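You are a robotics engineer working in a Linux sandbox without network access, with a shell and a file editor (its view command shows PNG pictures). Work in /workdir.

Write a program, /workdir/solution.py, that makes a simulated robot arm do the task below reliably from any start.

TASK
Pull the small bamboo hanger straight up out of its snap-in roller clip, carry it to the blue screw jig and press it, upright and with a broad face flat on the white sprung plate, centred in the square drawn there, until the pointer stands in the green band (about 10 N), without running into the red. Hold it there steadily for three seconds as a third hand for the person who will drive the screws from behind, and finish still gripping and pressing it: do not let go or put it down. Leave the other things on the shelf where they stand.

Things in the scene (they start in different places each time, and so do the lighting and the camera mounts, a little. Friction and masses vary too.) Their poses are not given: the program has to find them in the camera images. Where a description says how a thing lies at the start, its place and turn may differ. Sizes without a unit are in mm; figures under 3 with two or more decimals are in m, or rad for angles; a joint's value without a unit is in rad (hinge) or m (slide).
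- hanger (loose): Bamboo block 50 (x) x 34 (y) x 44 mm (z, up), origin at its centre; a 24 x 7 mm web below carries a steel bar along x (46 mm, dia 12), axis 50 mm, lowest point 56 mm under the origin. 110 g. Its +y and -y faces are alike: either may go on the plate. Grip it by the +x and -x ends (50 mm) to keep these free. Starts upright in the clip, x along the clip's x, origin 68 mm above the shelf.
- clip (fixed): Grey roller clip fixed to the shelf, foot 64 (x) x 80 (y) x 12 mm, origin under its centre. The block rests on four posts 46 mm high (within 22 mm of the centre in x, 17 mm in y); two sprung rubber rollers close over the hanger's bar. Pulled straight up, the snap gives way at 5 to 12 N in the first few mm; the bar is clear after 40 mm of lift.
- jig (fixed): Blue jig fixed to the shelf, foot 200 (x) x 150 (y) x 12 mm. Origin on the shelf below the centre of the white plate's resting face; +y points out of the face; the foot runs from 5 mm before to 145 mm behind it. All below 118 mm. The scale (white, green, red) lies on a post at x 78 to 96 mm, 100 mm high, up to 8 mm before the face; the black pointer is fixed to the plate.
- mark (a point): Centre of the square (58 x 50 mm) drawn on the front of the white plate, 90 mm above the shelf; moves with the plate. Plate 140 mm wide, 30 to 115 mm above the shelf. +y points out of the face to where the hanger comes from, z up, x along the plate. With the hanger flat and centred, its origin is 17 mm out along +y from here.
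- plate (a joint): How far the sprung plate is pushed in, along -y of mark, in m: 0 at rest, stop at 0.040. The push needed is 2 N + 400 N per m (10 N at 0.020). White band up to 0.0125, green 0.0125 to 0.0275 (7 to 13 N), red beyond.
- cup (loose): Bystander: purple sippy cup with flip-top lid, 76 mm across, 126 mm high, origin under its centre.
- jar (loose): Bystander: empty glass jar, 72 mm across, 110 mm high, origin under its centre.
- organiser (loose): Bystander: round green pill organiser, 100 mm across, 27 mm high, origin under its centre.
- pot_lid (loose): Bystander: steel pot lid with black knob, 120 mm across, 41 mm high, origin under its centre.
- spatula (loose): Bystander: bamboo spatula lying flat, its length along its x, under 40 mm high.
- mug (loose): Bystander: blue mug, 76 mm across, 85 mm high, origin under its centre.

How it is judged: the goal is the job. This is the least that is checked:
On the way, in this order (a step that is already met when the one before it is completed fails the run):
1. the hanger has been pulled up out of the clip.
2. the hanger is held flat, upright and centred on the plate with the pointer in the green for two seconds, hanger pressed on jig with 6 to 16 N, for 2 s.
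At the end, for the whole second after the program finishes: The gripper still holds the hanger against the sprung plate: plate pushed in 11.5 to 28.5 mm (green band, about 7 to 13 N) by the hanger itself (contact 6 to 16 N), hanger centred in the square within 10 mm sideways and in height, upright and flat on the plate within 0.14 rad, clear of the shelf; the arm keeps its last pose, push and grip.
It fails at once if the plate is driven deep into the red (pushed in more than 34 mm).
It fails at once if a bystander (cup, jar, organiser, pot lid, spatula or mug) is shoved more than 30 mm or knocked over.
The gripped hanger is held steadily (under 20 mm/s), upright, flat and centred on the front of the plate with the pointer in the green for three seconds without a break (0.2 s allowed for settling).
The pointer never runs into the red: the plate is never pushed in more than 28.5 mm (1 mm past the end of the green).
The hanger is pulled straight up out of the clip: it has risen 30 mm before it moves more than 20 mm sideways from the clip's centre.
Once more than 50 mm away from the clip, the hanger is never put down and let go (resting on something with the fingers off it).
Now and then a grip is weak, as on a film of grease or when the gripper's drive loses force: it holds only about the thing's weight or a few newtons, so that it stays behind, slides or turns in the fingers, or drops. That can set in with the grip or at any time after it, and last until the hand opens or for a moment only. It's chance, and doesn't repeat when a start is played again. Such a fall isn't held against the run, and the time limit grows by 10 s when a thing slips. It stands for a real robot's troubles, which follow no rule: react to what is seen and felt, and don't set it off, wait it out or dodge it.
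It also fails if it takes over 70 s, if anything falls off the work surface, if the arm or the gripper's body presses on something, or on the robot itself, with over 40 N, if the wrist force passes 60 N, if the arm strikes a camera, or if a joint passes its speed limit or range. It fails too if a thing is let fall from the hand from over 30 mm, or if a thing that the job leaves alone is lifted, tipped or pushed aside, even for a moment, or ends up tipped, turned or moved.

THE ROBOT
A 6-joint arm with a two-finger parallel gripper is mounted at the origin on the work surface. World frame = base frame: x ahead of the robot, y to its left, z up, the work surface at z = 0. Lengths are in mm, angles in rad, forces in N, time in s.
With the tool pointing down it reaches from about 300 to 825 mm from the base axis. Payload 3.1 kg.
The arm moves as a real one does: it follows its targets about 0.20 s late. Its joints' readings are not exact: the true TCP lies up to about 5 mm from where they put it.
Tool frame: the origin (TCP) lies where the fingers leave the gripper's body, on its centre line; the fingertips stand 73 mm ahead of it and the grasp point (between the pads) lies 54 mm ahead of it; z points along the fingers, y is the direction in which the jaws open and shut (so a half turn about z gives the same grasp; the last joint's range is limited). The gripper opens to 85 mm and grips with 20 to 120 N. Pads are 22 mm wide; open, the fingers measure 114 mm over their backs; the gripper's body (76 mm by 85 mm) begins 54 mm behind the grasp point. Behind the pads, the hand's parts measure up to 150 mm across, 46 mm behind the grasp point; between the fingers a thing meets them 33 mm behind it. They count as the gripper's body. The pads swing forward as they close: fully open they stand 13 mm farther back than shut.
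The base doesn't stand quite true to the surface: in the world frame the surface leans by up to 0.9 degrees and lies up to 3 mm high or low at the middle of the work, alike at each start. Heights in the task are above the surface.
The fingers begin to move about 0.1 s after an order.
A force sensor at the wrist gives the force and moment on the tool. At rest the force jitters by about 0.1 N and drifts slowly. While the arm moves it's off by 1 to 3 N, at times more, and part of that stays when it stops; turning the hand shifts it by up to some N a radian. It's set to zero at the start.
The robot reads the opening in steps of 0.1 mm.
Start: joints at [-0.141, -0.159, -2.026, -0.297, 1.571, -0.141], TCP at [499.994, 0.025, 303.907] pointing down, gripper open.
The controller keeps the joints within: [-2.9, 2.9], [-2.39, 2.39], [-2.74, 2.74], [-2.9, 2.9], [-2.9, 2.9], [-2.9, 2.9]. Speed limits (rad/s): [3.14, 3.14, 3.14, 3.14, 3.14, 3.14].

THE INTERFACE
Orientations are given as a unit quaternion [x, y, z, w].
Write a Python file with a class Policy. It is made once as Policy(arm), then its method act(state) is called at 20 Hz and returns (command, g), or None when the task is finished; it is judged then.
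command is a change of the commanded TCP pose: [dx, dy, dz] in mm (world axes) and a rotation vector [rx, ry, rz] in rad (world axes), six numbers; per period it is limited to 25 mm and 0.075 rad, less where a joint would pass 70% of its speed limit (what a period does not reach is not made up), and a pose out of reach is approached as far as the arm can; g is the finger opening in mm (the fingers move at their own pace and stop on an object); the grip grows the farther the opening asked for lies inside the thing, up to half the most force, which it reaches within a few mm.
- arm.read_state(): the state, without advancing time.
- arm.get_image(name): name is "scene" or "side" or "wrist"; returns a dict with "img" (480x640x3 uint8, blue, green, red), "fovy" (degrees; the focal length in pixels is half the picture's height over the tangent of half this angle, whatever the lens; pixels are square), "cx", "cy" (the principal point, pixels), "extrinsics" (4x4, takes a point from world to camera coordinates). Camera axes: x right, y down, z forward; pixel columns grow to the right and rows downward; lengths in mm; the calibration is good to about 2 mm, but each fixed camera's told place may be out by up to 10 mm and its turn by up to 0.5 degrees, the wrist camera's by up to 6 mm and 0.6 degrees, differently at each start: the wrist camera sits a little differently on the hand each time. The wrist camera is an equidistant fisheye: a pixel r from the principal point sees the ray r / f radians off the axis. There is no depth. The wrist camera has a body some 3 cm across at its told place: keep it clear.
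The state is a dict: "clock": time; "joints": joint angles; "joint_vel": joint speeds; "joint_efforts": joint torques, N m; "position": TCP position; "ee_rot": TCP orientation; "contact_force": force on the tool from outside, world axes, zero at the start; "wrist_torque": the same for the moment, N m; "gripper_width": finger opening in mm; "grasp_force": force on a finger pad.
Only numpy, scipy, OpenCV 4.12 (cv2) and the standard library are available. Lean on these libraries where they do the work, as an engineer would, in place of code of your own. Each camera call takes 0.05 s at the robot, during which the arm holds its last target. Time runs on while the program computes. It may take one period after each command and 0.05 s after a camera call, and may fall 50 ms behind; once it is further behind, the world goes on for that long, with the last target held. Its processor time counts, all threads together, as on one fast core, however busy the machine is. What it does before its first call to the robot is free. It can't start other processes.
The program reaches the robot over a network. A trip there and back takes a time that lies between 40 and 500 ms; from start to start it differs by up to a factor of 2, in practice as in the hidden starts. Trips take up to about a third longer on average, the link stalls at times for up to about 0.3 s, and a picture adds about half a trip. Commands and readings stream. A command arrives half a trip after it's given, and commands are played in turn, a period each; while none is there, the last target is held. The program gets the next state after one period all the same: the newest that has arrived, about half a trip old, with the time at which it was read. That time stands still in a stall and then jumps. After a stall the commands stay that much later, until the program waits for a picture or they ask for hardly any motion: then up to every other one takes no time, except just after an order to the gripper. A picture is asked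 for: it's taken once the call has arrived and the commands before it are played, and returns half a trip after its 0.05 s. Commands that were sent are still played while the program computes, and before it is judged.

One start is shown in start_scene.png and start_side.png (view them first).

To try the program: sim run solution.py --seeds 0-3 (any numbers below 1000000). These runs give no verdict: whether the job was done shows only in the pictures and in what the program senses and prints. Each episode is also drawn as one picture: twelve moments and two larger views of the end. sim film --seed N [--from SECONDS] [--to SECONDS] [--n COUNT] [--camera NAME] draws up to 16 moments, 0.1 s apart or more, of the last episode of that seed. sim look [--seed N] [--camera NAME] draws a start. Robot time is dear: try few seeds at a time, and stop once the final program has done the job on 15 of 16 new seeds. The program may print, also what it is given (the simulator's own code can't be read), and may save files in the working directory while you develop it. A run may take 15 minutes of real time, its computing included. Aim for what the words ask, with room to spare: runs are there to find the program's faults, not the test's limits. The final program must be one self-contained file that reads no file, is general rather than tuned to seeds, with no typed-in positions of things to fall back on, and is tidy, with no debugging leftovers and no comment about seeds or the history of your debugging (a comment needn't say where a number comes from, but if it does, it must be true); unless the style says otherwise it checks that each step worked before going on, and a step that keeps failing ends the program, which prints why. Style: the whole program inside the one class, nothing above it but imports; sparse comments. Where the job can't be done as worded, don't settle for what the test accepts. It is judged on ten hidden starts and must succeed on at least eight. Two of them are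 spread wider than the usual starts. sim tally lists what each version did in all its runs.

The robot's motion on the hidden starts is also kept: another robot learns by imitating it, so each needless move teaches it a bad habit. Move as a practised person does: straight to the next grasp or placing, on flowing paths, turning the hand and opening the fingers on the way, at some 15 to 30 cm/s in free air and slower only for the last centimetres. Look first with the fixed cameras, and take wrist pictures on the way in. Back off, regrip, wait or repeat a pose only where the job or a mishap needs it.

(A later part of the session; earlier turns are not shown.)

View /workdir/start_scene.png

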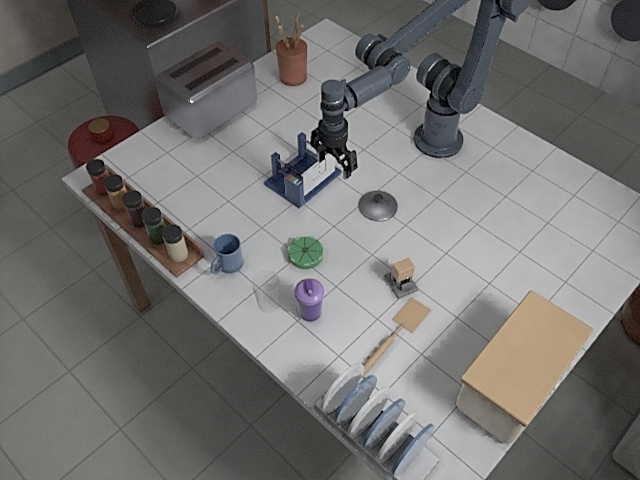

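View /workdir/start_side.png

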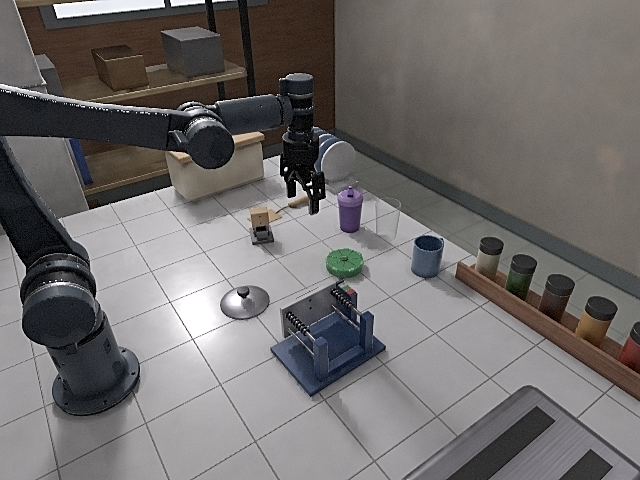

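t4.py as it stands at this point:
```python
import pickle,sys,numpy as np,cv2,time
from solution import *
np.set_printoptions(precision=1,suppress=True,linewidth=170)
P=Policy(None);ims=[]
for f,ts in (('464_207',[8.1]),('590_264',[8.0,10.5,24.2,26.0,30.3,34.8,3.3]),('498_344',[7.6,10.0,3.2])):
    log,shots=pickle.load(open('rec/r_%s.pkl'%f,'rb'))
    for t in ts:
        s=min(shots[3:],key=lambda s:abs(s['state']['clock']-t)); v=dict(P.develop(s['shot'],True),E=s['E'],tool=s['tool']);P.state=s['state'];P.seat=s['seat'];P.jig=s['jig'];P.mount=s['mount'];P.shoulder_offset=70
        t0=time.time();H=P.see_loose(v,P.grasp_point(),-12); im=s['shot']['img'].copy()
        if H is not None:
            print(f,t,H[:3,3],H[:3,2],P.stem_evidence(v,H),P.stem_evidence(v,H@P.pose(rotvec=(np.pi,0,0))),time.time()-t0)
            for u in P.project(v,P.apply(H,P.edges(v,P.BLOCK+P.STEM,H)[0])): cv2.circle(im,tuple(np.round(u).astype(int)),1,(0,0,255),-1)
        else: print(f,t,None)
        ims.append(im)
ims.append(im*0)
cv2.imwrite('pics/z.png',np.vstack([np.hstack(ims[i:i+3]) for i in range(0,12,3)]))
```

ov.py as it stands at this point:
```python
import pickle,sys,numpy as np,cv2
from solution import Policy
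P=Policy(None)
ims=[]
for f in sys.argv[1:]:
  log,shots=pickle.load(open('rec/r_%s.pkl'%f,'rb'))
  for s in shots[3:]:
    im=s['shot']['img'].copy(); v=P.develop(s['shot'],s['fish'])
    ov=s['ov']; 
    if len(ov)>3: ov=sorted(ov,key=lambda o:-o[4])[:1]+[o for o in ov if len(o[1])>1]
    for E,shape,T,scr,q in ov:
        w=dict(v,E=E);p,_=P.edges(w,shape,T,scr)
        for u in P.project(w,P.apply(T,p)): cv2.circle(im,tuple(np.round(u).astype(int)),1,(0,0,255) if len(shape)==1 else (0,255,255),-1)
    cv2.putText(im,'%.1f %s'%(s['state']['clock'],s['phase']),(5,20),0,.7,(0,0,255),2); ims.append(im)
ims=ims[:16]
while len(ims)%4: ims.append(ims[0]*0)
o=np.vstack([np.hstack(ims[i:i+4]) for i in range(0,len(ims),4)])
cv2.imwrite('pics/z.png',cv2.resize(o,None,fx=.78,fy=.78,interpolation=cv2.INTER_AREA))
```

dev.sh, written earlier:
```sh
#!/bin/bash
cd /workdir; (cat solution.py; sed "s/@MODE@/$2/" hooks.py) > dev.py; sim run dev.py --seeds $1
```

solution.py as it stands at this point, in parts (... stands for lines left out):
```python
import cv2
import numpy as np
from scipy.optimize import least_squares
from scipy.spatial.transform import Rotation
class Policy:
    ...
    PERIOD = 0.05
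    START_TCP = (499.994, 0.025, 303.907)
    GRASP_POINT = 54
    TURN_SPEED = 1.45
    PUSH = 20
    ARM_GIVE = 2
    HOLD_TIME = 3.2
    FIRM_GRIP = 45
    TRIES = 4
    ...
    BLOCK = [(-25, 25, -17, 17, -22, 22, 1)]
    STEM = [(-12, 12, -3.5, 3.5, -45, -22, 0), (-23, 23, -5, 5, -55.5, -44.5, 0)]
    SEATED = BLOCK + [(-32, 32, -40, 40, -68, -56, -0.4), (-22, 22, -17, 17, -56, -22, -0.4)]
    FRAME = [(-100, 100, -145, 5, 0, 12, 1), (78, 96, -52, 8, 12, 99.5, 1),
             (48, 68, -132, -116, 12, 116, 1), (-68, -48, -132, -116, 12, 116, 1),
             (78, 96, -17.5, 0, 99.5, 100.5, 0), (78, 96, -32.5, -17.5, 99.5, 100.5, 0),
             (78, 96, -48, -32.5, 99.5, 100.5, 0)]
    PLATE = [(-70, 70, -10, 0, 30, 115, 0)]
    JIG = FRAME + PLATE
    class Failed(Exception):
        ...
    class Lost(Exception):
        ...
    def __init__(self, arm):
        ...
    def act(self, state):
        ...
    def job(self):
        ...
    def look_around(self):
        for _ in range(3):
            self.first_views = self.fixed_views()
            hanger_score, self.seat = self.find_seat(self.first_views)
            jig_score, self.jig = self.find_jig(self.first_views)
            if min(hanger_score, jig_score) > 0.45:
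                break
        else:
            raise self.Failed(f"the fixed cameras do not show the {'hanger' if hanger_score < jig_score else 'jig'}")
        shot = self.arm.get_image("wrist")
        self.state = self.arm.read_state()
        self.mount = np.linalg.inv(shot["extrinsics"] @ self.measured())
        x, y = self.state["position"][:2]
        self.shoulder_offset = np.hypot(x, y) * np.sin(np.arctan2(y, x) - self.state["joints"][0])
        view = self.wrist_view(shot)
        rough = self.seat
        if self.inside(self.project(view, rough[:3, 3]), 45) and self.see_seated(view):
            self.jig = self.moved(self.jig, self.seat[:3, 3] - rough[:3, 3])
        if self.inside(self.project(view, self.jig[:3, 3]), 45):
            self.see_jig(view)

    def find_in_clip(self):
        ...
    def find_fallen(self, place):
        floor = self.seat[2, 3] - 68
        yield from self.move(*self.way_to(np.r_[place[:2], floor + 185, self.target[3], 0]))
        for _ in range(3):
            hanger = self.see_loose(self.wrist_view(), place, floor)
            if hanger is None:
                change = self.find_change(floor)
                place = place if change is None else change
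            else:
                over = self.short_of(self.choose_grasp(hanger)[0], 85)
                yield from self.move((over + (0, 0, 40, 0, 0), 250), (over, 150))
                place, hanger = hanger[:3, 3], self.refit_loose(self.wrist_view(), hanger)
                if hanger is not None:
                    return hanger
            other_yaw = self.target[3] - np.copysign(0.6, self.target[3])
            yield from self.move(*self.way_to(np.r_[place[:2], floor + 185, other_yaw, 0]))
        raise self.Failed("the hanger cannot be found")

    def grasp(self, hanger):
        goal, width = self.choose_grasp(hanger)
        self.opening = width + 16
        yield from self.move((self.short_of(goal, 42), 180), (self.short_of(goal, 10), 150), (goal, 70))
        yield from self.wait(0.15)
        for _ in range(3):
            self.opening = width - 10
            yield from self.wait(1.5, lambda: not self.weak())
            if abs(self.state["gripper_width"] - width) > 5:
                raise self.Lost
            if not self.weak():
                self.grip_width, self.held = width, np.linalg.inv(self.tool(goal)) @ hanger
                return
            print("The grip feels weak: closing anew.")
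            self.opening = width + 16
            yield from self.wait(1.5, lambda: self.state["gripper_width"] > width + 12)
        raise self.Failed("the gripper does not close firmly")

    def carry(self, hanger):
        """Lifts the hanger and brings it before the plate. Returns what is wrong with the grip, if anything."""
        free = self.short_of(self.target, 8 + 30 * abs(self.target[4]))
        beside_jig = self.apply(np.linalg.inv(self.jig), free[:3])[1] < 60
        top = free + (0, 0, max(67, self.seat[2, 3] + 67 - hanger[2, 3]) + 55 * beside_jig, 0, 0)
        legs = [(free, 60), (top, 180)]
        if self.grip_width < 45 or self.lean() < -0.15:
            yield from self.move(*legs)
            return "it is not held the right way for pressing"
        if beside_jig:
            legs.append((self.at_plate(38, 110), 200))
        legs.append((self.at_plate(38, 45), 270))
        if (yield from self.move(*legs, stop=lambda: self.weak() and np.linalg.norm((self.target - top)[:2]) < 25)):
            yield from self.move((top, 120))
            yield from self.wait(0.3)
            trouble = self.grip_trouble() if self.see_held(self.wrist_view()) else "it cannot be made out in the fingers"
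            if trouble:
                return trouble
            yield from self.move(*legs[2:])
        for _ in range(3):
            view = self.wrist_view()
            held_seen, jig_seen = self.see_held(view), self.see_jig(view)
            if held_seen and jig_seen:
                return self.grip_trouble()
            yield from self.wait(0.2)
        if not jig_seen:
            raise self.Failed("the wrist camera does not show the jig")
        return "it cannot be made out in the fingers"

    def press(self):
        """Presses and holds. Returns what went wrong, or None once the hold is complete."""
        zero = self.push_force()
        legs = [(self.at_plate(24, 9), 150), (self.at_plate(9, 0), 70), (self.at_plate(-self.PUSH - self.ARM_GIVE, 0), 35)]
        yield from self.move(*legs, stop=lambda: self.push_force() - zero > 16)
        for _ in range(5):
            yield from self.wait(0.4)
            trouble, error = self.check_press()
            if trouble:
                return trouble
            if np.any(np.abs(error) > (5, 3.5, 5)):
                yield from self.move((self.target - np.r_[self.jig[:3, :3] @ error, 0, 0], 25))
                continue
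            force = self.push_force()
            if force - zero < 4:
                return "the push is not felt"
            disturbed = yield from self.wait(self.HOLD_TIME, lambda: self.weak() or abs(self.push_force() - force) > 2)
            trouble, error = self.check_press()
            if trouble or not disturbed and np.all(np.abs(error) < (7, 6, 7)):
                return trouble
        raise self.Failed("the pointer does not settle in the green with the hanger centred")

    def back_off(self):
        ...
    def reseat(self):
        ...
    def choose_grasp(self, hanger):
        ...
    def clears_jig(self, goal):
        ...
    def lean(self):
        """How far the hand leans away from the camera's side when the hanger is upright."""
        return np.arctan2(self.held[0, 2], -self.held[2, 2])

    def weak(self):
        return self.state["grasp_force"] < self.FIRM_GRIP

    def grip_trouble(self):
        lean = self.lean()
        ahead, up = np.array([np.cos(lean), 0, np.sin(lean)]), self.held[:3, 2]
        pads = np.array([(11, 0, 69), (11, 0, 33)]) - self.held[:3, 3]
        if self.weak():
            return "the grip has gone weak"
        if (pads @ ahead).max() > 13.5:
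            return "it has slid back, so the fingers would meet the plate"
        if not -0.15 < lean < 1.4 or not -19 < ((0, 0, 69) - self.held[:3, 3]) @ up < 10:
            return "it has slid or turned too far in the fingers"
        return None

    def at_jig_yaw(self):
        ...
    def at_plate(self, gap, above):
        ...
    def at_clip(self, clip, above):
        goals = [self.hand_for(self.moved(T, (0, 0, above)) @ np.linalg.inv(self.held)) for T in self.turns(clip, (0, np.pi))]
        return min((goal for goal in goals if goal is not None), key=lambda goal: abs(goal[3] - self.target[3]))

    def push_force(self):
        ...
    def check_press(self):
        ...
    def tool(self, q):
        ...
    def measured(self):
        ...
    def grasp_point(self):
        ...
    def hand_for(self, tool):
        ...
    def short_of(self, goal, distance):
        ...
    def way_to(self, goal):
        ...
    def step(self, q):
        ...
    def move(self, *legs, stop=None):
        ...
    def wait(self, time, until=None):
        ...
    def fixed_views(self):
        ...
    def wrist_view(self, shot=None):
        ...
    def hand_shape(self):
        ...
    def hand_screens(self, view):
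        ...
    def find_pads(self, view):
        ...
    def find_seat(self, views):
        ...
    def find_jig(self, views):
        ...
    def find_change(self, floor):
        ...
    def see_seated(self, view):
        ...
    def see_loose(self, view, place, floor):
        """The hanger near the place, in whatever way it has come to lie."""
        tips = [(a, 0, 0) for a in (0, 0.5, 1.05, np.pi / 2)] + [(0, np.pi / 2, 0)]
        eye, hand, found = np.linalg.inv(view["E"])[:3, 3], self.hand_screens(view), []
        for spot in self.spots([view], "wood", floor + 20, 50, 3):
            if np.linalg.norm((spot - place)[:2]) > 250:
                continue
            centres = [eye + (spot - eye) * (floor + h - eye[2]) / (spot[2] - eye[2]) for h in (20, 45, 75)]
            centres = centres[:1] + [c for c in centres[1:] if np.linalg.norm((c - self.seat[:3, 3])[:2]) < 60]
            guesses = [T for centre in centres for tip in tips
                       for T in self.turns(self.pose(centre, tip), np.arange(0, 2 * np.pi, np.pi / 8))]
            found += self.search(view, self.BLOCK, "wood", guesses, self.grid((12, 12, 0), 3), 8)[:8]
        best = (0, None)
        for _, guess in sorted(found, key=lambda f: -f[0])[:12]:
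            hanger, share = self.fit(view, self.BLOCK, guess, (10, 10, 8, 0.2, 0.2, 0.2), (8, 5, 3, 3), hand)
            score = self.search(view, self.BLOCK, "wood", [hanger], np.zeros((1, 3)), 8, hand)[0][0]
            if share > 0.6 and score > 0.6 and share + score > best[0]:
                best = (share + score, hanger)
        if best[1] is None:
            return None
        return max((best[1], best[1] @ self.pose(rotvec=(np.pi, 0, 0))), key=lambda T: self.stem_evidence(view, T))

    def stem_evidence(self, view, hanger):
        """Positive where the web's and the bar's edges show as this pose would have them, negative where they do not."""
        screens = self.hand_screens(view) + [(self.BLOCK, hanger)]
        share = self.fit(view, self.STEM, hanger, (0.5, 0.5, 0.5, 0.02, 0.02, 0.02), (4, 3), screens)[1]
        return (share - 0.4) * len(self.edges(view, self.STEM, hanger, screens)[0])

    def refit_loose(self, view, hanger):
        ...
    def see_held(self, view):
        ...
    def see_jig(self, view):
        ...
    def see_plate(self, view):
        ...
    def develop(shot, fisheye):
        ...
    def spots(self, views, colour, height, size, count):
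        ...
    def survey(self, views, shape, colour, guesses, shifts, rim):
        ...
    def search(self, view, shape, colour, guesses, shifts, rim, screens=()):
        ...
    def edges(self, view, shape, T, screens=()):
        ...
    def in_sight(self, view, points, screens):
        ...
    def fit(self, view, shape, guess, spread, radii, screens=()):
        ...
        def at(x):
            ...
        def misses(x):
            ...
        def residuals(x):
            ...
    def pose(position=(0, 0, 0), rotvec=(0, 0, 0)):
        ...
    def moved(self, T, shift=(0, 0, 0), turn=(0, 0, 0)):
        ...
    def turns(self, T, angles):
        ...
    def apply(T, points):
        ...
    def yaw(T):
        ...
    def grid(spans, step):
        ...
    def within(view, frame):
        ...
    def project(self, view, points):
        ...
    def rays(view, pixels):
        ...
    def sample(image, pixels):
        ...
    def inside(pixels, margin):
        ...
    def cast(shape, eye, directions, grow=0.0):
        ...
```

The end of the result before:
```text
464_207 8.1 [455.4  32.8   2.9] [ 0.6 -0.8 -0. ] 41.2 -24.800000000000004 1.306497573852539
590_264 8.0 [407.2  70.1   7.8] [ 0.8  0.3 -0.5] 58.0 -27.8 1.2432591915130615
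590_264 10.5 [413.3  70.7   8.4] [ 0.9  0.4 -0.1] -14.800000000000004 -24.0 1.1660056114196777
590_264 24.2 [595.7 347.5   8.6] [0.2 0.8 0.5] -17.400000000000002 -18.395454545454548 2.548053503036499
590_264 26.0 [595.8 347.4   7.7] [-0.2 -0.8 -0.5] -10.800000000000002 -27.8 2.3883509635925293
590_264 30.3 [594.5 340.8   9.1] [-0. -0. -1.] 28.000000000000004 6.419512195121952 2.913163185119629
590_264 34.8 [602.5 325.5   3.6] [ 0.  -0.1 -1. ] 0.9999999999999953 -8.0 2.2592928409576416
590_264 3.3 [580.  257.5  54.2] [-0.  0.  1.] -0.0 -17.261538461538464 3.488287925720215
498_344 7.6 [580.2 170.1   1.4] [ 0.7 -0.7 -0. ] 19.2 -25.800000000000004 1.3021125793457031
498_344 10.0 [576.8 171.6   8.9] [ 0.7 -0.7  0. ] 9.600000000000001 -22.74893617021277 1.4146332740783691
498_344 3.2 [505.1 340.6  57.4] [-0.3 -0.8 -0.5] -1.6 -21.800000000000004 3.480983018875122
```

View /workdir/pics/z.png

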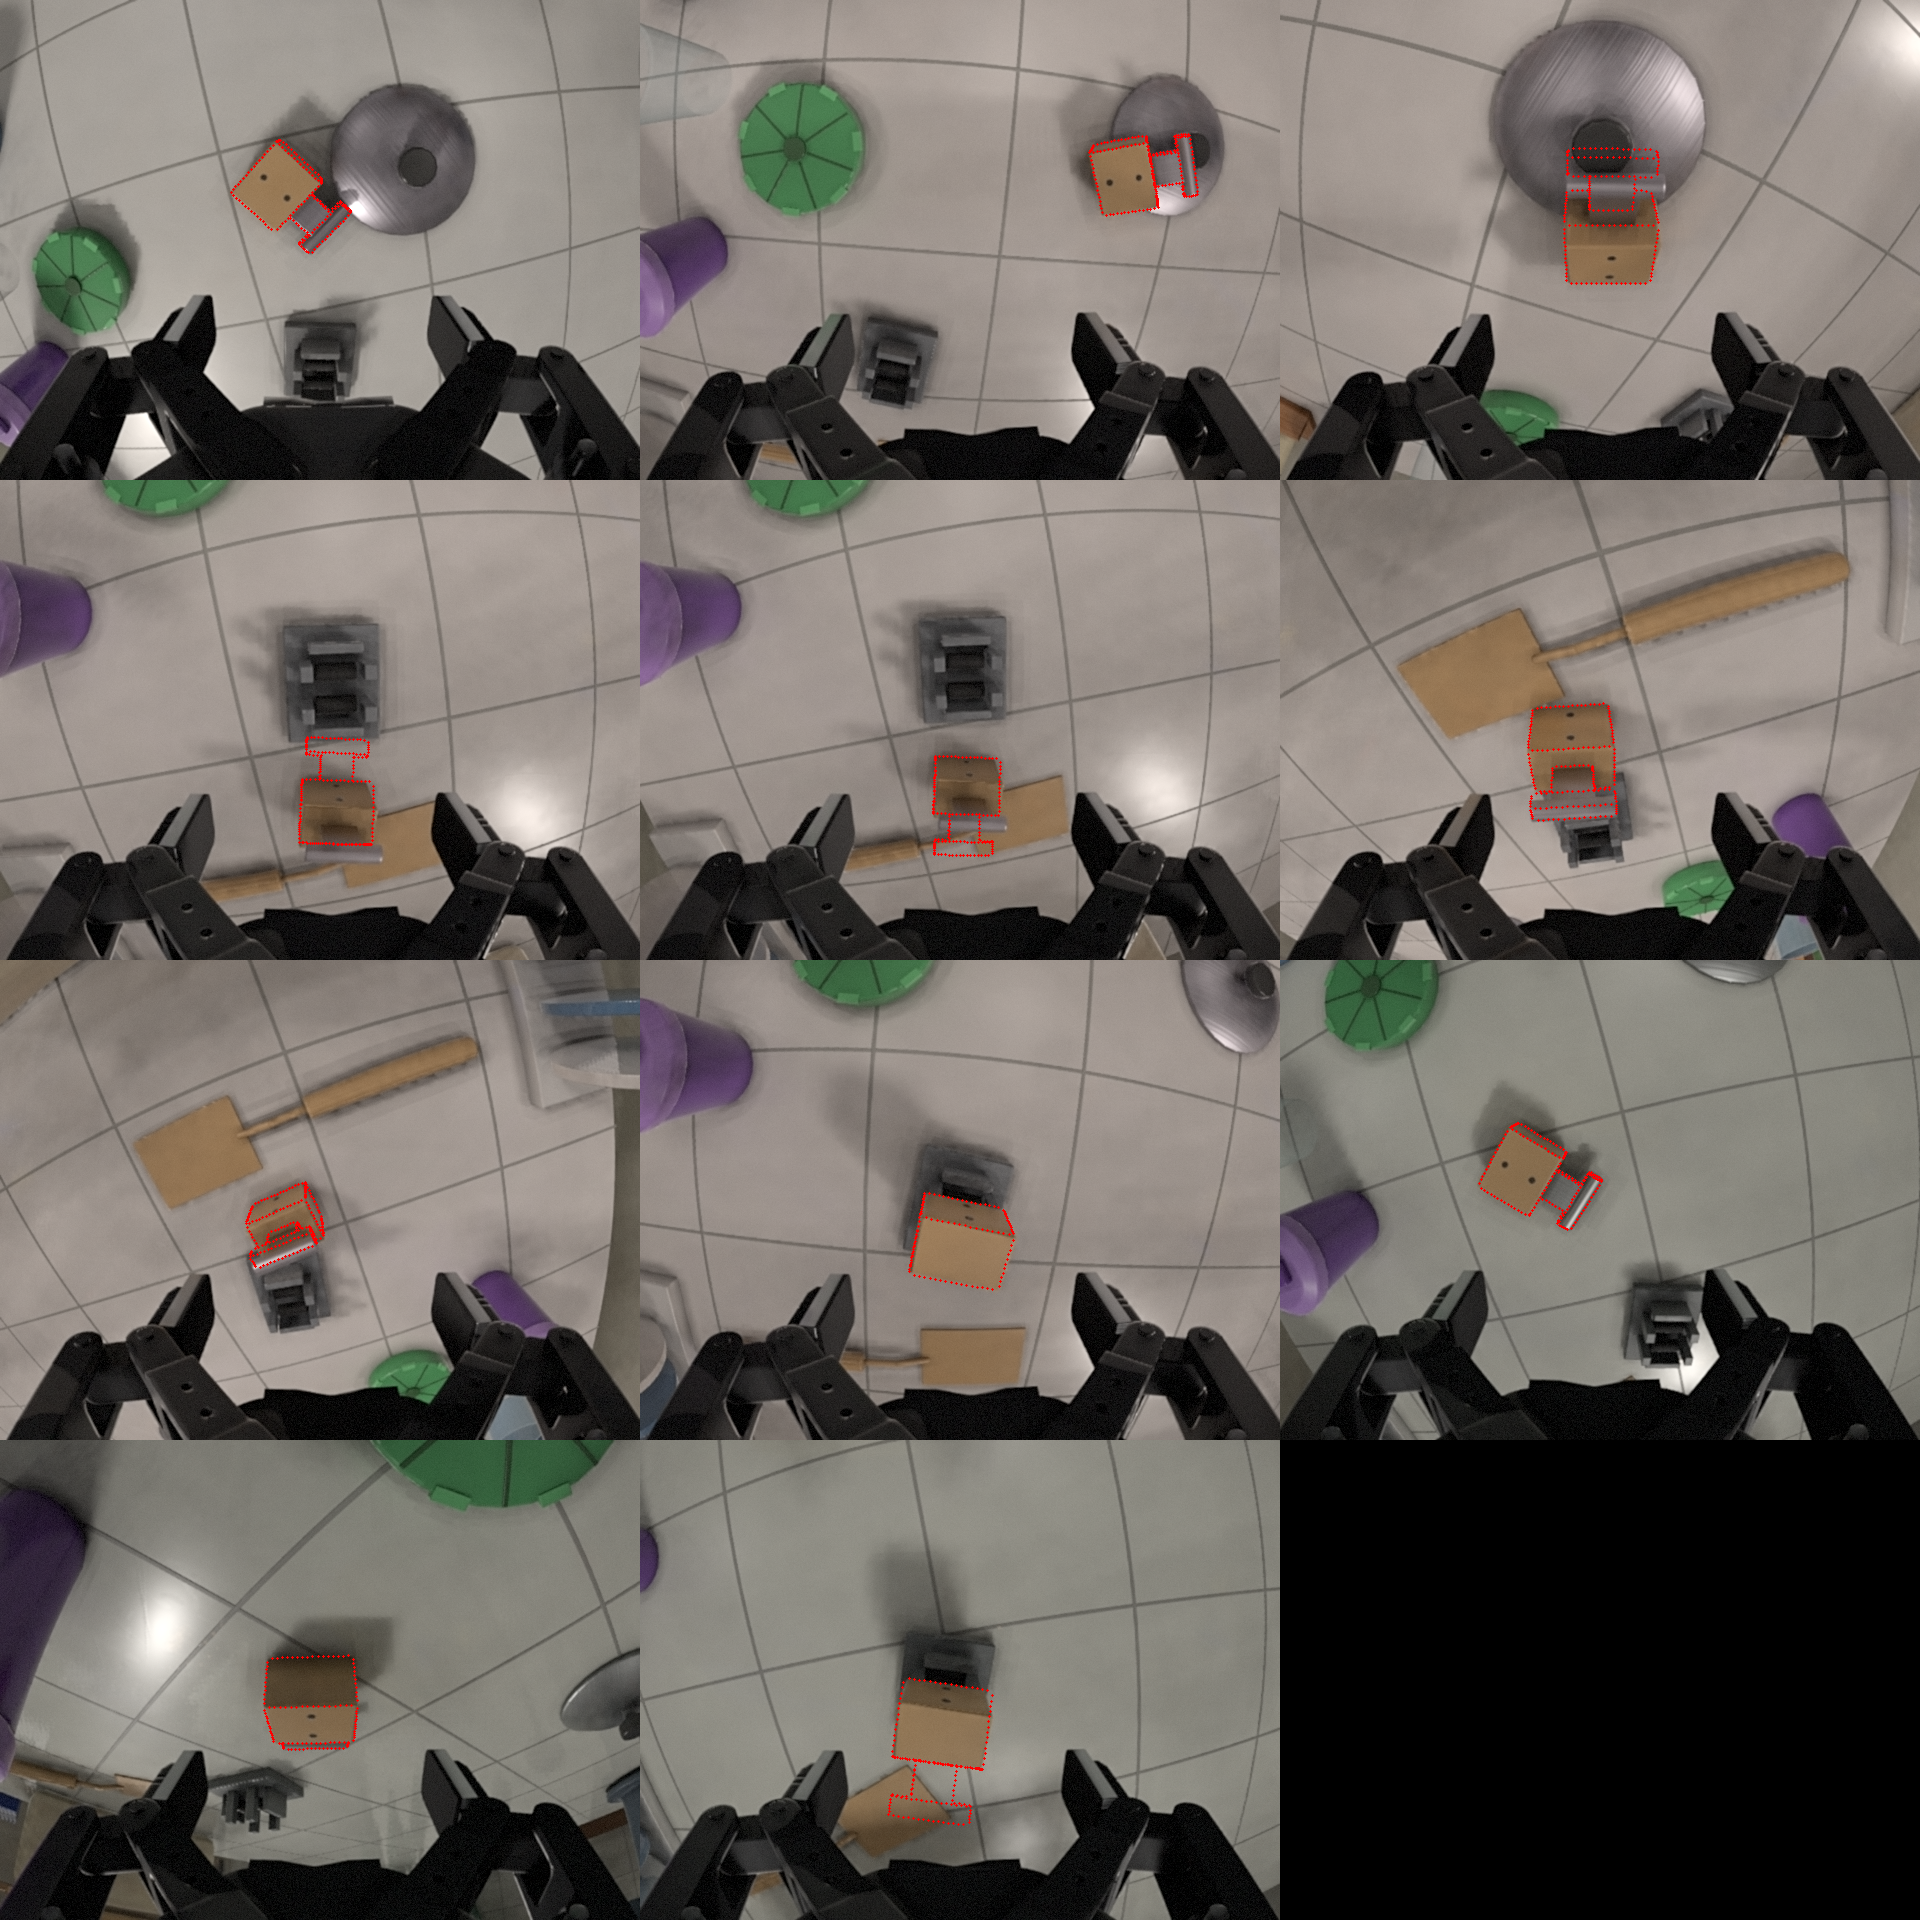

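```bash
cd /workdir; python3 - <<'E'
s=open('solution.py').read()
def between(a,b,new):
    global s
    i=s.index(a);j=s.index(b,i);s=s[:i]+new+s[j:]
between('            guesses = [T for centre in centres','    def stem_evidence','''            for tip in tips:
                guesses = [T for centre in centres
                           for T in self.turns(self.pose(centre, tip), np.arange(0, 2 * np.pi, np.pi / 8))]
                found += self.search(view, self.BLOCK, "wood", guesses, self.grid((12, 12, 0), 3), 8)[:3]
        rated = []
        for _, guess in sorted(found, key=lambda f: -f[0])[:14]:
            block, share = self.fit(view, self.BLOCK, guess, (10, 10, 8, 0.2, 0.2, 0.2), (8, 5, 3), hand)
            score = self.search(view, self.BLOCK, "wood", [block], np.zeros((1, 3)), 8, hand)[0][0]
            if share > 0.6 and score > 0.6:
                rated += [(share + score + self.stem_evidence(view, T) / 80, T)
                          for T in (block, block @ self.pose(rotvec=(np.pi, 0, 0)))]
        return max(rated, key=lambda r: r[0])[1] if rated else None

''')
open('solution.py','w').write(s)
E
sed -i '/def stem_evidence/d' hooks.py; OMP_NUM_THREADS=1 python3 t4.py; ./dev.sh 5-6 carry:20:4:58; ./dev.sh 8-9 press:12:400:49.7
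```

```text
464_207 8.1 [456.4  33.9   3.2] [ 0.6 -0.8 -0. ] 32.199999999999996 -21.799999999999997 2.509247064590454
590_264 8.0 [407.2  70.2   7.9] [ 0.8  0.3 -0.5] 58.0 -27.8 2.4798107147216797
590_264 10.5 [412.6  69.7   9.1] [0.2 0.1 1. ] 23.159322033898306 -37.800000000000004 2.3791794776916504
590_264 24.2 [595.6 348.1   8. ] [-0. -0. -1.] 40.78846153846153 7.045454545454543 3.312363386154175
590_264 26.0 [596.1 348.5   8.4] [-0. -0. -1.] 46.84615384615384 12.518181818181818 3.4213449954986572
590_264 30.3 [594.5 340.8   9. ] [-0. -0. -1.] 28.000000000000004 6.938095238095239 3.3591082096099854
590_264 34.8 [602.2 324.9   2.4] [-0.   0.1  1. ] 12.0 0.0 3.4369027614593506
590_264 3.3 [580.1 258.8  50.7] [0. 0. 1.] -0.0 -17.6 4.1828343868255615
498_344 7.6 [580.2 170.2   1.4] [ 0.7 -0.7 -0. ] 20.2 -25.800000000000004 2.259683847427368
498_344 10.0 [576.8 171.6   8.9] [ 0.7 -0.7  0. ] 9.600000000000001 -22.926315789473687 2.1814370155334473
498_344 3.2 [505.2 340.   51.8] [0. 0. 1.] -0.0 -15.157894736842106 3.551464557647705
seed 5: ran (22.27 s, 0.93 s of it while the program computed)
  peaks (forces smoothed over 0.04 s; joint_speed as a share of its limit): {'wrist_N': 10.12, 'joint_speed': 0.55}
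  printed:
    1.2 seated True 0.97 [464.2 207.5  56.7] [165.6   0.    0. ]
    1.2 jig True 0.89 [ 391.3 -156.    -5.6] [-12.7  -0.1   0. ]
    1.2 tag 464_207 jig [ 391.3 -156.    -5.6] [-12.7  -0.1   0. ] pads [-1.6  3.1  6.1] 0.13
    3.4 seated True 0.78 [460.  199.4  57.1] [165.3   0.    0. ]
    6.0 INJECT
    The hanger is not in the fingers: going to take it again.
    7.9 loose [470.2  31.1   3.6] [158.1   1.2 -92.4]
    10.0 refit 0.99 [470.7  34.5   8.4] [159.3  -0.  -89.5]
    14.6 held True 1.00 [ 1.8 -0.1 64.8] was [ 2.  -0.  65.9] lean 54.4
    14.6 jig True 0.71 [ 389.4 -159.5   -7.6] [-13.1  -0.2   0.2]
    17.3 pointer 21.181875828193853 0.65 [ 391.2 -159.6   -8.4] [-13.6  -0.2   0. ]
    17.3 check (None, array([-0.6, -1.2,  1.4])) 0.96 held [ 2.  -0.1 64.2] F 10.6 grip 69
    20.9 pointer 21.558103475122817 0.59 [ 391.3 -160.1   -8.9] [-13.8  -0.2  -0.2]
    20.9 check (None, array([-0.9, -1.6,  1.9])) 0.97 held [ 2.  -0.1 64.2] F 10.6 grip 69
    20.9 end
seed 6: ran (9.69 s, 0.57 s of it while the program computed)
  peaks (forces smoothed over 0.04 s; joint_speed as a share of its limit): {'wrist_N': 5.15, 'joint_speed': 0.56}
  printed:
    1.3 jig True 0.88 [ 431.9 -280.3   -9.8] [16.  -0.2 -0.1]
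    1.3 tag 590_264 jig [ 431.9 -280.3   -9.8] [16.  -0.2 -0.1] pads [-1.5  1.9 -7.4] 0.19
    3.2 seated True 0.89 [580.  257.7  54.9] [172.8   0.    0. ]
    5.9 INJECT
    The hanger is not in the fingers: going to take it again.
    8.0 loose [424.4  92.1   3.9] [ -55.6   -1.5 -179.3]
    Stopped: the hanger lies where, or in such a way that, the hand cannot take it and turn it upright
    8.0 end
seed 5 drawn, picture: /workdir/pics/film_20_5.png
seed 6 drawn, picture: /workdir/pics/film_20_6.png
2 run
seed 8: ran (29.28 s, 0.52 s of it while the program computed)
  peaks (forces smoothed over 0.04 s; joint_speed as a share of its limit): {'wrist_N': 10.37, 'joint_speed': 0.54}
  printed:
    1.3 seated True 0.83 [585.6 179.2  52.4] [-161.9    0.     0. ]
    1.3 jig True 0.88 [ 469.4 -125.3  -10.8] [-11.7  -0.2  -0.2]
    1.3 tag 585_179 jig [ 469.4 -125.3  -10.8] [-11.7  -0.2  -0.2] pads [-3.4 -2.2 -3.8] 0.20
    3.3 seated True 0.82 [582.5 178.   54.2] [-160.7    0.     0. ]
    7.3 held True 0.93 [ 2.2  0.1 60. ] was [ 2.  0. 61.] lean -2.8
    7.3 jig True 0.86 [ 469.5 -123.5  -10.2] [-11.8   0.1  -0.1]
    8.0 INJECT
    10.0 pointer 20.714117440088376 0.76 [ 470.3 -122.4   -8.3] [-11.7   0.   -0.1]
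    10.0 check ('the grip has gone weak', array([-0.7, -0.7, -2.1])) 0.90 held [ 2.3  0.1 59.7] F 11.0 grip 23
    Taking the hanger back to the clip for a new grip: the grip has gone weak.
    13.1 held True 0.86 [ 2.2  0.  60.1] was [ 2.3  0.1 59.7] lean -3.4
    15.8 held True 0.91 [ 2.   0.  59.9] was [ 2.2  0.  60.1] lean -2.6
    17.4 seated True 0.79 [581.7 177.8  54.8] [-160.5    0.     0. ]
    21.5 held True 0.90 [ 1.9  0.1 61. ] was [ 2. -0. 61.] lean -2.7
    21.5 jig True 0.86 [ 469.1 -123.4   -9.7] [-11.8   0.2  -0.1]
    24.2 pointer 20.976878321807487 0.71 [ 470.6 -122.2   -8.7] [-11.7   0.1  -0.1]
    24.2 check (None, array([-1.3, -1. , -1.7])) 0.89 held [ 1.5  0.1 61.2] F 11.0 grip 64
    27.8 pointer 20.982034549272196 0.72 [ 470.6 -122.2   -8.7] [-11.7  -0.   -0.1]
    27.8 check (None, array([-1.1, -1. , -1.9])) 0.94 held [ 1.3  0.1 61.4] F 11.1 grip 64
    27.8 end
seed 9: ran (32.33 s, 0.59 s of it while the program computed)
  peaks (forces smoothed over 0.04 s; joint_speed as a share of its limit): {'wrist_N': 10.65, 'joint_speed': 0.5}
  printed:
    1.3 seated True 0.83 [602.3  71.5  54. ] [-163.3    0.     0. ]
    1.3 jig True 0.78 [ 524.9 -230.6   -6.4] [-20.2  -0.6  -0.2]
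    1.3 tag 602_71 jig [ 524.9 -230.6   -6.4] [-20.2  -0.6  -0.2] pads [-2.2  2.6 -3.1] 0.18
    3.1 seated True 0.80 [598.8  69.5  56.5] [-161.    0.    0.]
    The hanger is not in the fingers: going to take it again.
    6.8 seated True 0.77 [598.  69.  57.] [-160.2    0.     0. ]
    10.8 held True 0.96 [ 0.3  0.2 65.5] was [ 2.  0. 61.] lean -1.6
    10.8 jig True 0.84 [ 522.7 -230.3   -7.9] [-20.4  -0.1  -0.3]
    11.5 INJECT
    13.4 pointer 21.15603889586605 0.72 [ 525.  -229.8   -9.5] [-20.1  -0.5  -0.7]
    13.4 check ('the grip has gone weak', array([-1.7, -1.2,  0.6])) 0.94 held [ 0.   0.2 65.7] F 10.7 grip 21
    Taking the hanger back to the clip for a new grip: the grip has gone weak.
    16.4 held True 0.95 [ 0.2  0.2 65.3] was [ 0.   0.2 65.7] lean -1.6
    19.1 held True 0.95 [ 0.1  0.2 65.4] was [ 0.2  0.2 65.3] lean -1.2
    20.7 seated True 0.82 [599.4  67.6  59.7] [-162.1    0.     0. ]
    24.6 held True 0.91 [ 2.   0.2 61.4] was [ 2.  0. 61.] lean 0.5
    24.6 jig True 0.87 [ 522.4 -230.5   -7.5] [-20.5   0.   -0.5]
    27.3 pointer 21.794370045079603 0.65 [ 524.5 -229.4   -9. ] [-20.2  -0.2  -0.6]
    27.3 check (None, array([-1.7, -1.8,  0.1])) 0.89 held [ 1.6  0.2 62. ] F 11.1 grip 65
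    30.9 pointer 21.82780179078775 0.67 [ 524.5 -229.5   -9. ] [-20.2  -0.3  -0.7]
    30.9 check (None, array([-1.6, -1.8, -0.3])) 0.89 held [ 1.3  0.2 62.4] F 11.2 grip 65
    30.9 end
seed 8 drawn, picture: /workdir/pics/film_22_8.png
seed 9 drawn, picture: /workdir/pics/film_22_9.png
2 run
```

```bash
cd /workdir; python3 - <<'E'
s=open('solution.py').read()
def rep(a,b,n=1):
    global s
    assert s.count(a)>=1,a
    s=s.replace(a,b)
def between(a,b,new):
    global s
    i=s.index(a);j=s.index(b,i);s=s[:i]+new+s[j:]
between('        for _ in range(3):\n            hanger = self.see_loose','    def grasp(','''        for _ in range(4):
            view = self.wrist_view()
            hanger, yaw = self.see_loose(view, place, floor), self.target[3]
            if hanger is None:
                change = self.find_change(floor)
                place, yaw = place if change is None else change, yaw - np.copysign(0.6, yaw)
            elif hanger[2, 2] < -0.6:
                print("The hanger stands on its head: tipping it over.")
                yield from self.tip_over(view, hanger)
                place, yaw = self.target[:3], self.target[3]
            else:
                over = self.short_of(self.choose_grasp(hanger)[0], 85)
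                yield from self.move((over + (0, 0, 40, 0, 0), 250), (over, 150))
                place, hanger = hanger[:3, 3], self.refit_loose(self.wrist_view(), hanger)
                if hanger is not None:
                    return hanger
            yield from self.move(*self.way_to(np.r_[place[:2], floor + 185, yaw, 0]))
        raise self.Failed("the hanger cannot be found lying so that it can be taken")

    def tip_over(self, view, hanger):
        """Pushes the upturned bar with shut fingers towards the side where the shelf looks barer."""
        def clutter(side):
            patch = self.apply(hanger, self.grid((30, 35, 0), 5) + (0, 70 * side, 22))
            return self.sample(view["features"], self.project(view, patch[None]))[0].std(0).sum()

        push = hanger[:2, 1] * min((1, -1), key=clutter)
        fingers = self.apply(hanger, np.array([0, 0, -50])) + (0, 0, 12)
        goals = [self.hand_for(self.tool(np.r_[fingers, np.arctan2(push[1], push[0]) + a, 0])) for a in (0, np.pi)]
        goal, push = self.nearest(goals), np.r_[push / np.linalg.norm(push), 0, 0, 0]
        self.opening = 10
        yield from self.move((goal - 32 * push + (0, 0, 40, 0, 0), 200), (goal - 32 * push, 120), (goal + 20 * push, 50))
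        self.opening = 85

''')
rep('''        goals = [self.hand_for(self.moved(T, (0, 0, above)) @ np.linalg.inv(self.held)) for T in self.turns(clip, (0, np.pi))]
''','''        places = self.turns(self.moved(clip, (0, 0, above)), (0, np.pi))
        return self.nearest([self.hand_for(T @ np.linalg.inv(self.held)) for T in places])

    def nearest(self, goals):
''')
rep('''                          for T in (block, block @ self.pose(rotvec=(np.pi, 0, 0)))]''','''                          for T in (block, block @ self.pose(rotvec=(np.pi, 0, 0)))
                          if T[2, 3] - 50 * T[2, 2] > floor - 12]''')
rep('lambda: self.weak() or abs(self.push_force() - force) > 2)','lambda: abs(self.push_force() - force) > 2)')
rep('''        if self.weak():
            return "the grip has gone weak"
''','')
rep('''trouble = self.grip_trouble() if self.see_held(self.wrist_view()) else "it cannot be made out in the fingers"''','''trouble = self.check_grip(self.wrist_view())''')
between('        for _ in range(3):\n            view = self.wrist_view()\n            held_seen','    def press(','''        for _ in range(3):
            view = self.wrist_view()
            trouble = self.check_grip(view)
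            if trouble or self.see_jig(view):
                return trouble
        raise self.Failed("the wrist camera does not show the jig")

''')
rep('''    def grip_trouble(self):
''','''    def check_grip(self, view):
        if not self.see_held(view):
            return "it cannot be made out in the fingers"
        return "the grip has gone weak" if self.weak() else self.grip_trouble()

    def grip_trouble(self):
''')
open('solution.py','w').write(s)
E
./dev.sh 6-6 carry:20:4:58; python3 ov.py 590_264
```

View /workdir/pics/z.png

```text
seed 6: stopped at 18.23 s: the force at the wrist passed 60 N (18.23 s, 1.19 s of it while the program computed)
  peaks (forces smoothed over 0.04 s; joint_speed as a share of its limit): {'wrist_N': 61.05, 'joint_speed': 0.68}
  printed:
    1.3 jig True 0.88 [ 431.8 -280.3  -10.3] [16.  -0.2 -0.1]
    1.3 tag 590_264 jig [ 431.8 -280.3  -10.3] [16.  -0.2 -0.1] pads [-1.5  1.9 -7.8] 0.19
    3.3 seated True 0.86 [580.  257.7  54.4] [172.6   0.    0. ]
    6.0 INJECT
    The hanger is not in the fingers: going to take it again.
    8.0 loose [436.1  81.6  -2.1] [117.8   0.9 -87.1]
    10.4 refit 1.00 [444.6  83.8   5.6] [116.7   0.1 -92.4]
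    The hanger is not in the fingers: going to take it again.
    15.2 loose [456.1  77.1  11.6] [  79.9   86.4 -137.5]
    17.1 refit 0.82 [460.3  80.4  13.3] [  45.    88.4 -173.1]
seed 6 drawn, picture: /workdir/pics/film_23_6.png
1 run
```

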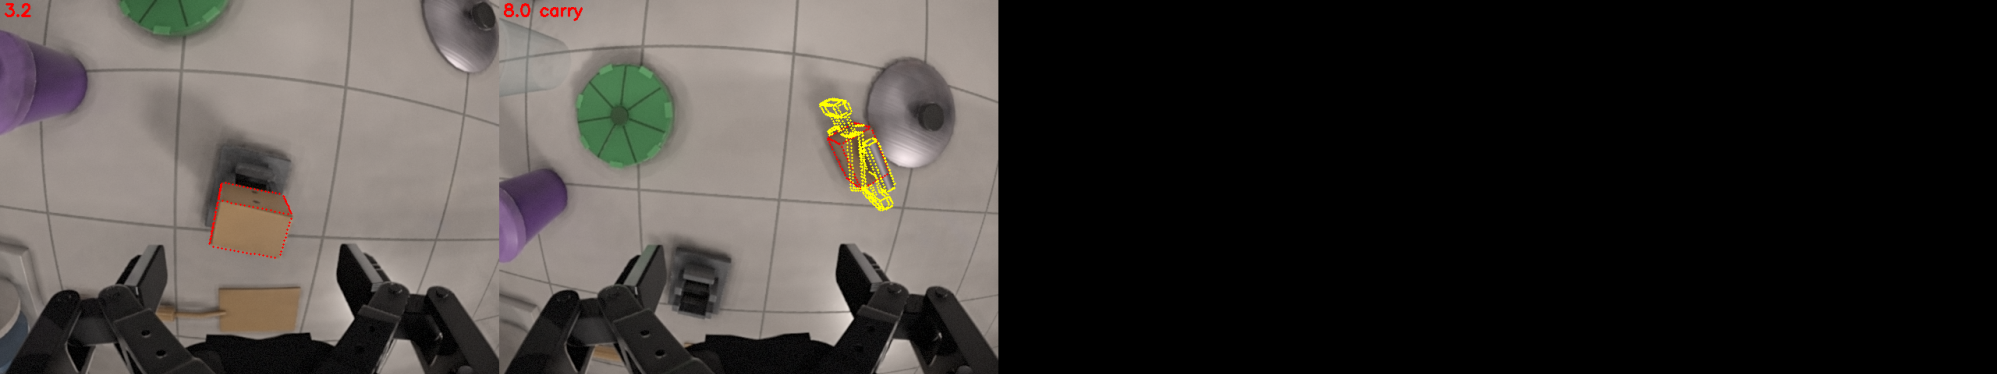

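```bash
cd /workdir; sim film --seed 6 --from 10.4 --to 18.2 --n 16 --camera wrist;  sim film --seed 6 --from 10.4 --to 18.2 --n 16 --camera side
```

```text
picture: /workdir/pics/part_0_6.png
picture: /workdir/pics/part_1_6.png
```

View /workdir/pics/part_0_6.png

View /workdir/pics/part_1_6.png

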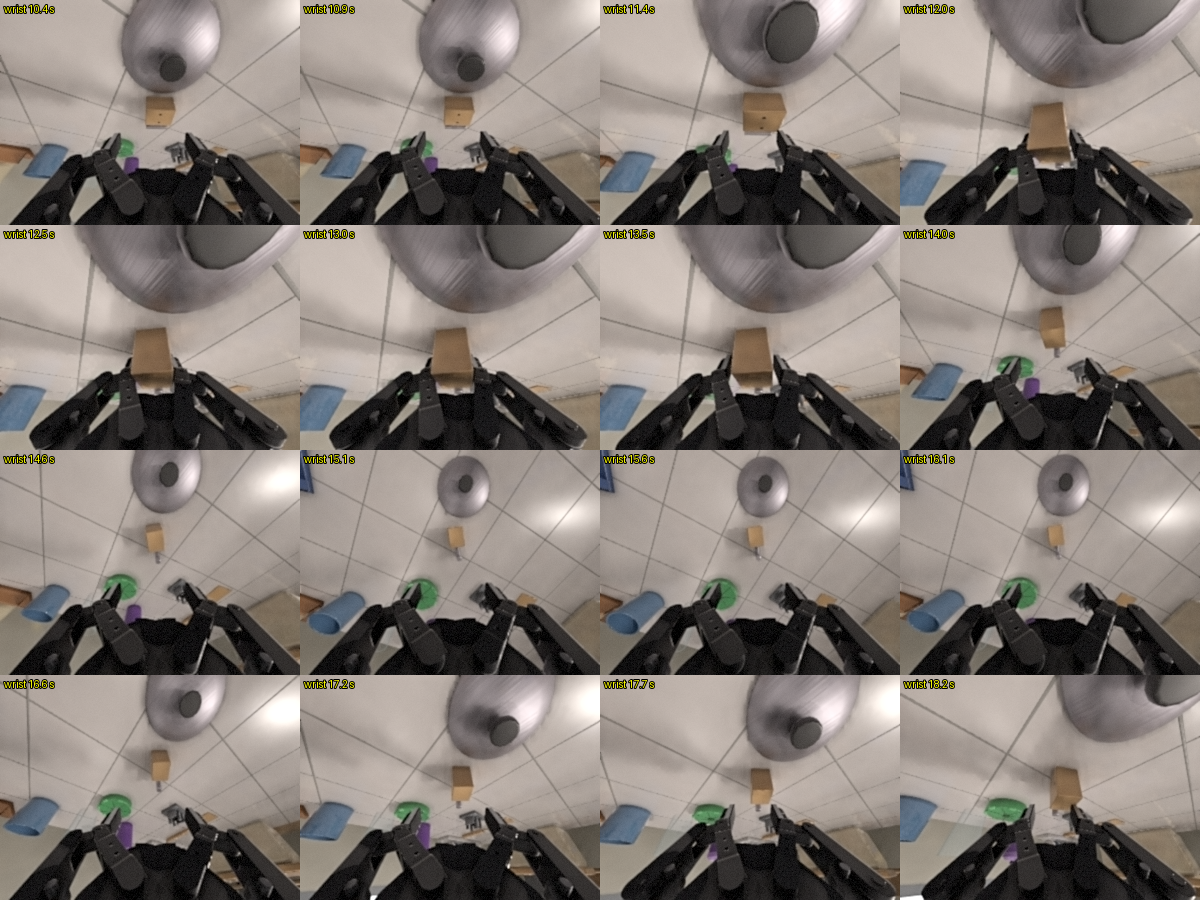

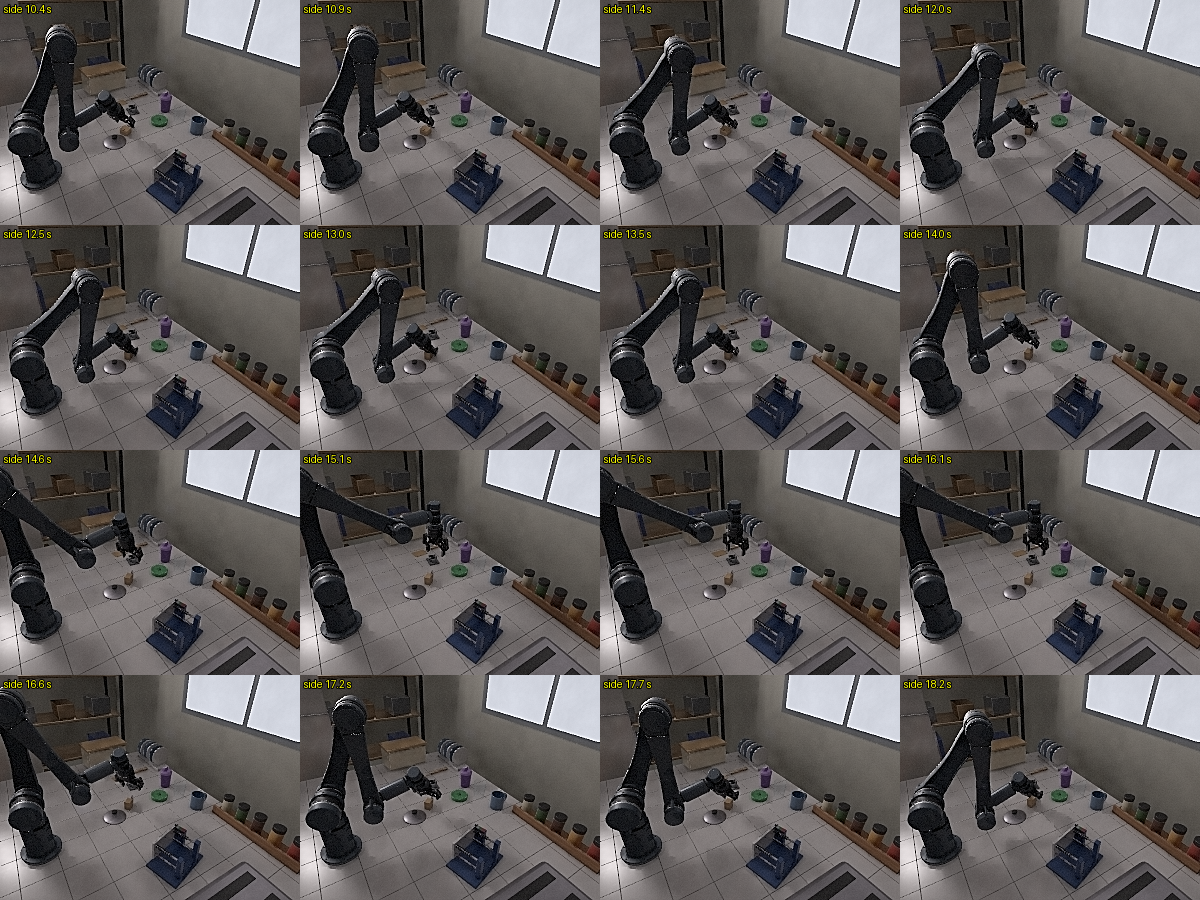

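```bash
cd /workdir; cat > kin.py <<'E'
import pickle,glob,numpy as np
from scipy.spatial.transform import Rotation as R
from scipy.optimize import least_squares
np.set_printoptions(precision=3,suppress=True,linewidth=170)
S=[st for f in glob.glob('rec/r_*.pkl') for st,_,_ in pickle.load(open(f,'rb'))[0][::5]]
q=np.array([s['joints'] for s in S]);p=np.array([s['position'] for s in S]);z=R.from_quat([s['ee_rot'] for s in S]).apply([0,0,1])
print(q.min(0),q.max(0))
B=R.from_euler('z',-q[:,:1]);pl=B.apply(p);zl=B.apply(z)
slope=np.arctan2(zl[:,0],-zl[:,2])
print('slope',np.linalg.lstsq(np.c_[q[:,1:4],np.ones(len(q))],slope)[:2])
k=np.linalg.lstsq(np.c_[zl[:,1],np.ones(len(q))],pl[:,1]);print('L1,offset',k[:2]);L1=k[0][0]
W=pl-L1*zl; w=W[:,0]+1j*W[:,2]
c=np.sign(np.linalg.lstsq(np.c_[q[:,1:4],np.ones(len(q))],slope)[0][:3])
A=np.c_[np.ones(len(q)),np.exp(1j*c[0]*q[:,1]),np.exp(1j*(q[:,1:3]@c[:2])),np.exp(1j*slope)]
k=np.linalg.lstsq(A,w);print(k[0],np.abs(k[0]),k[1])
E
python3 kin.py
```

```text
[-0.713 -0.28  -2.51  -1.345  0.631 -0.141] [ 0.629  0.815 -1.043  0.474  2.172  2.687]
slope (array([-1.   ,  1.   , -1.   ,  1.571]), array([0.]))
L1,offset (array([159.91,  70.29]), array([0.]))
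[ -0.  +234.23j  -0.  +338.05j  -0.  +356.35j 207.65  -0.j  ] [234.23 338.05 356.35 207.65] [0.]
```

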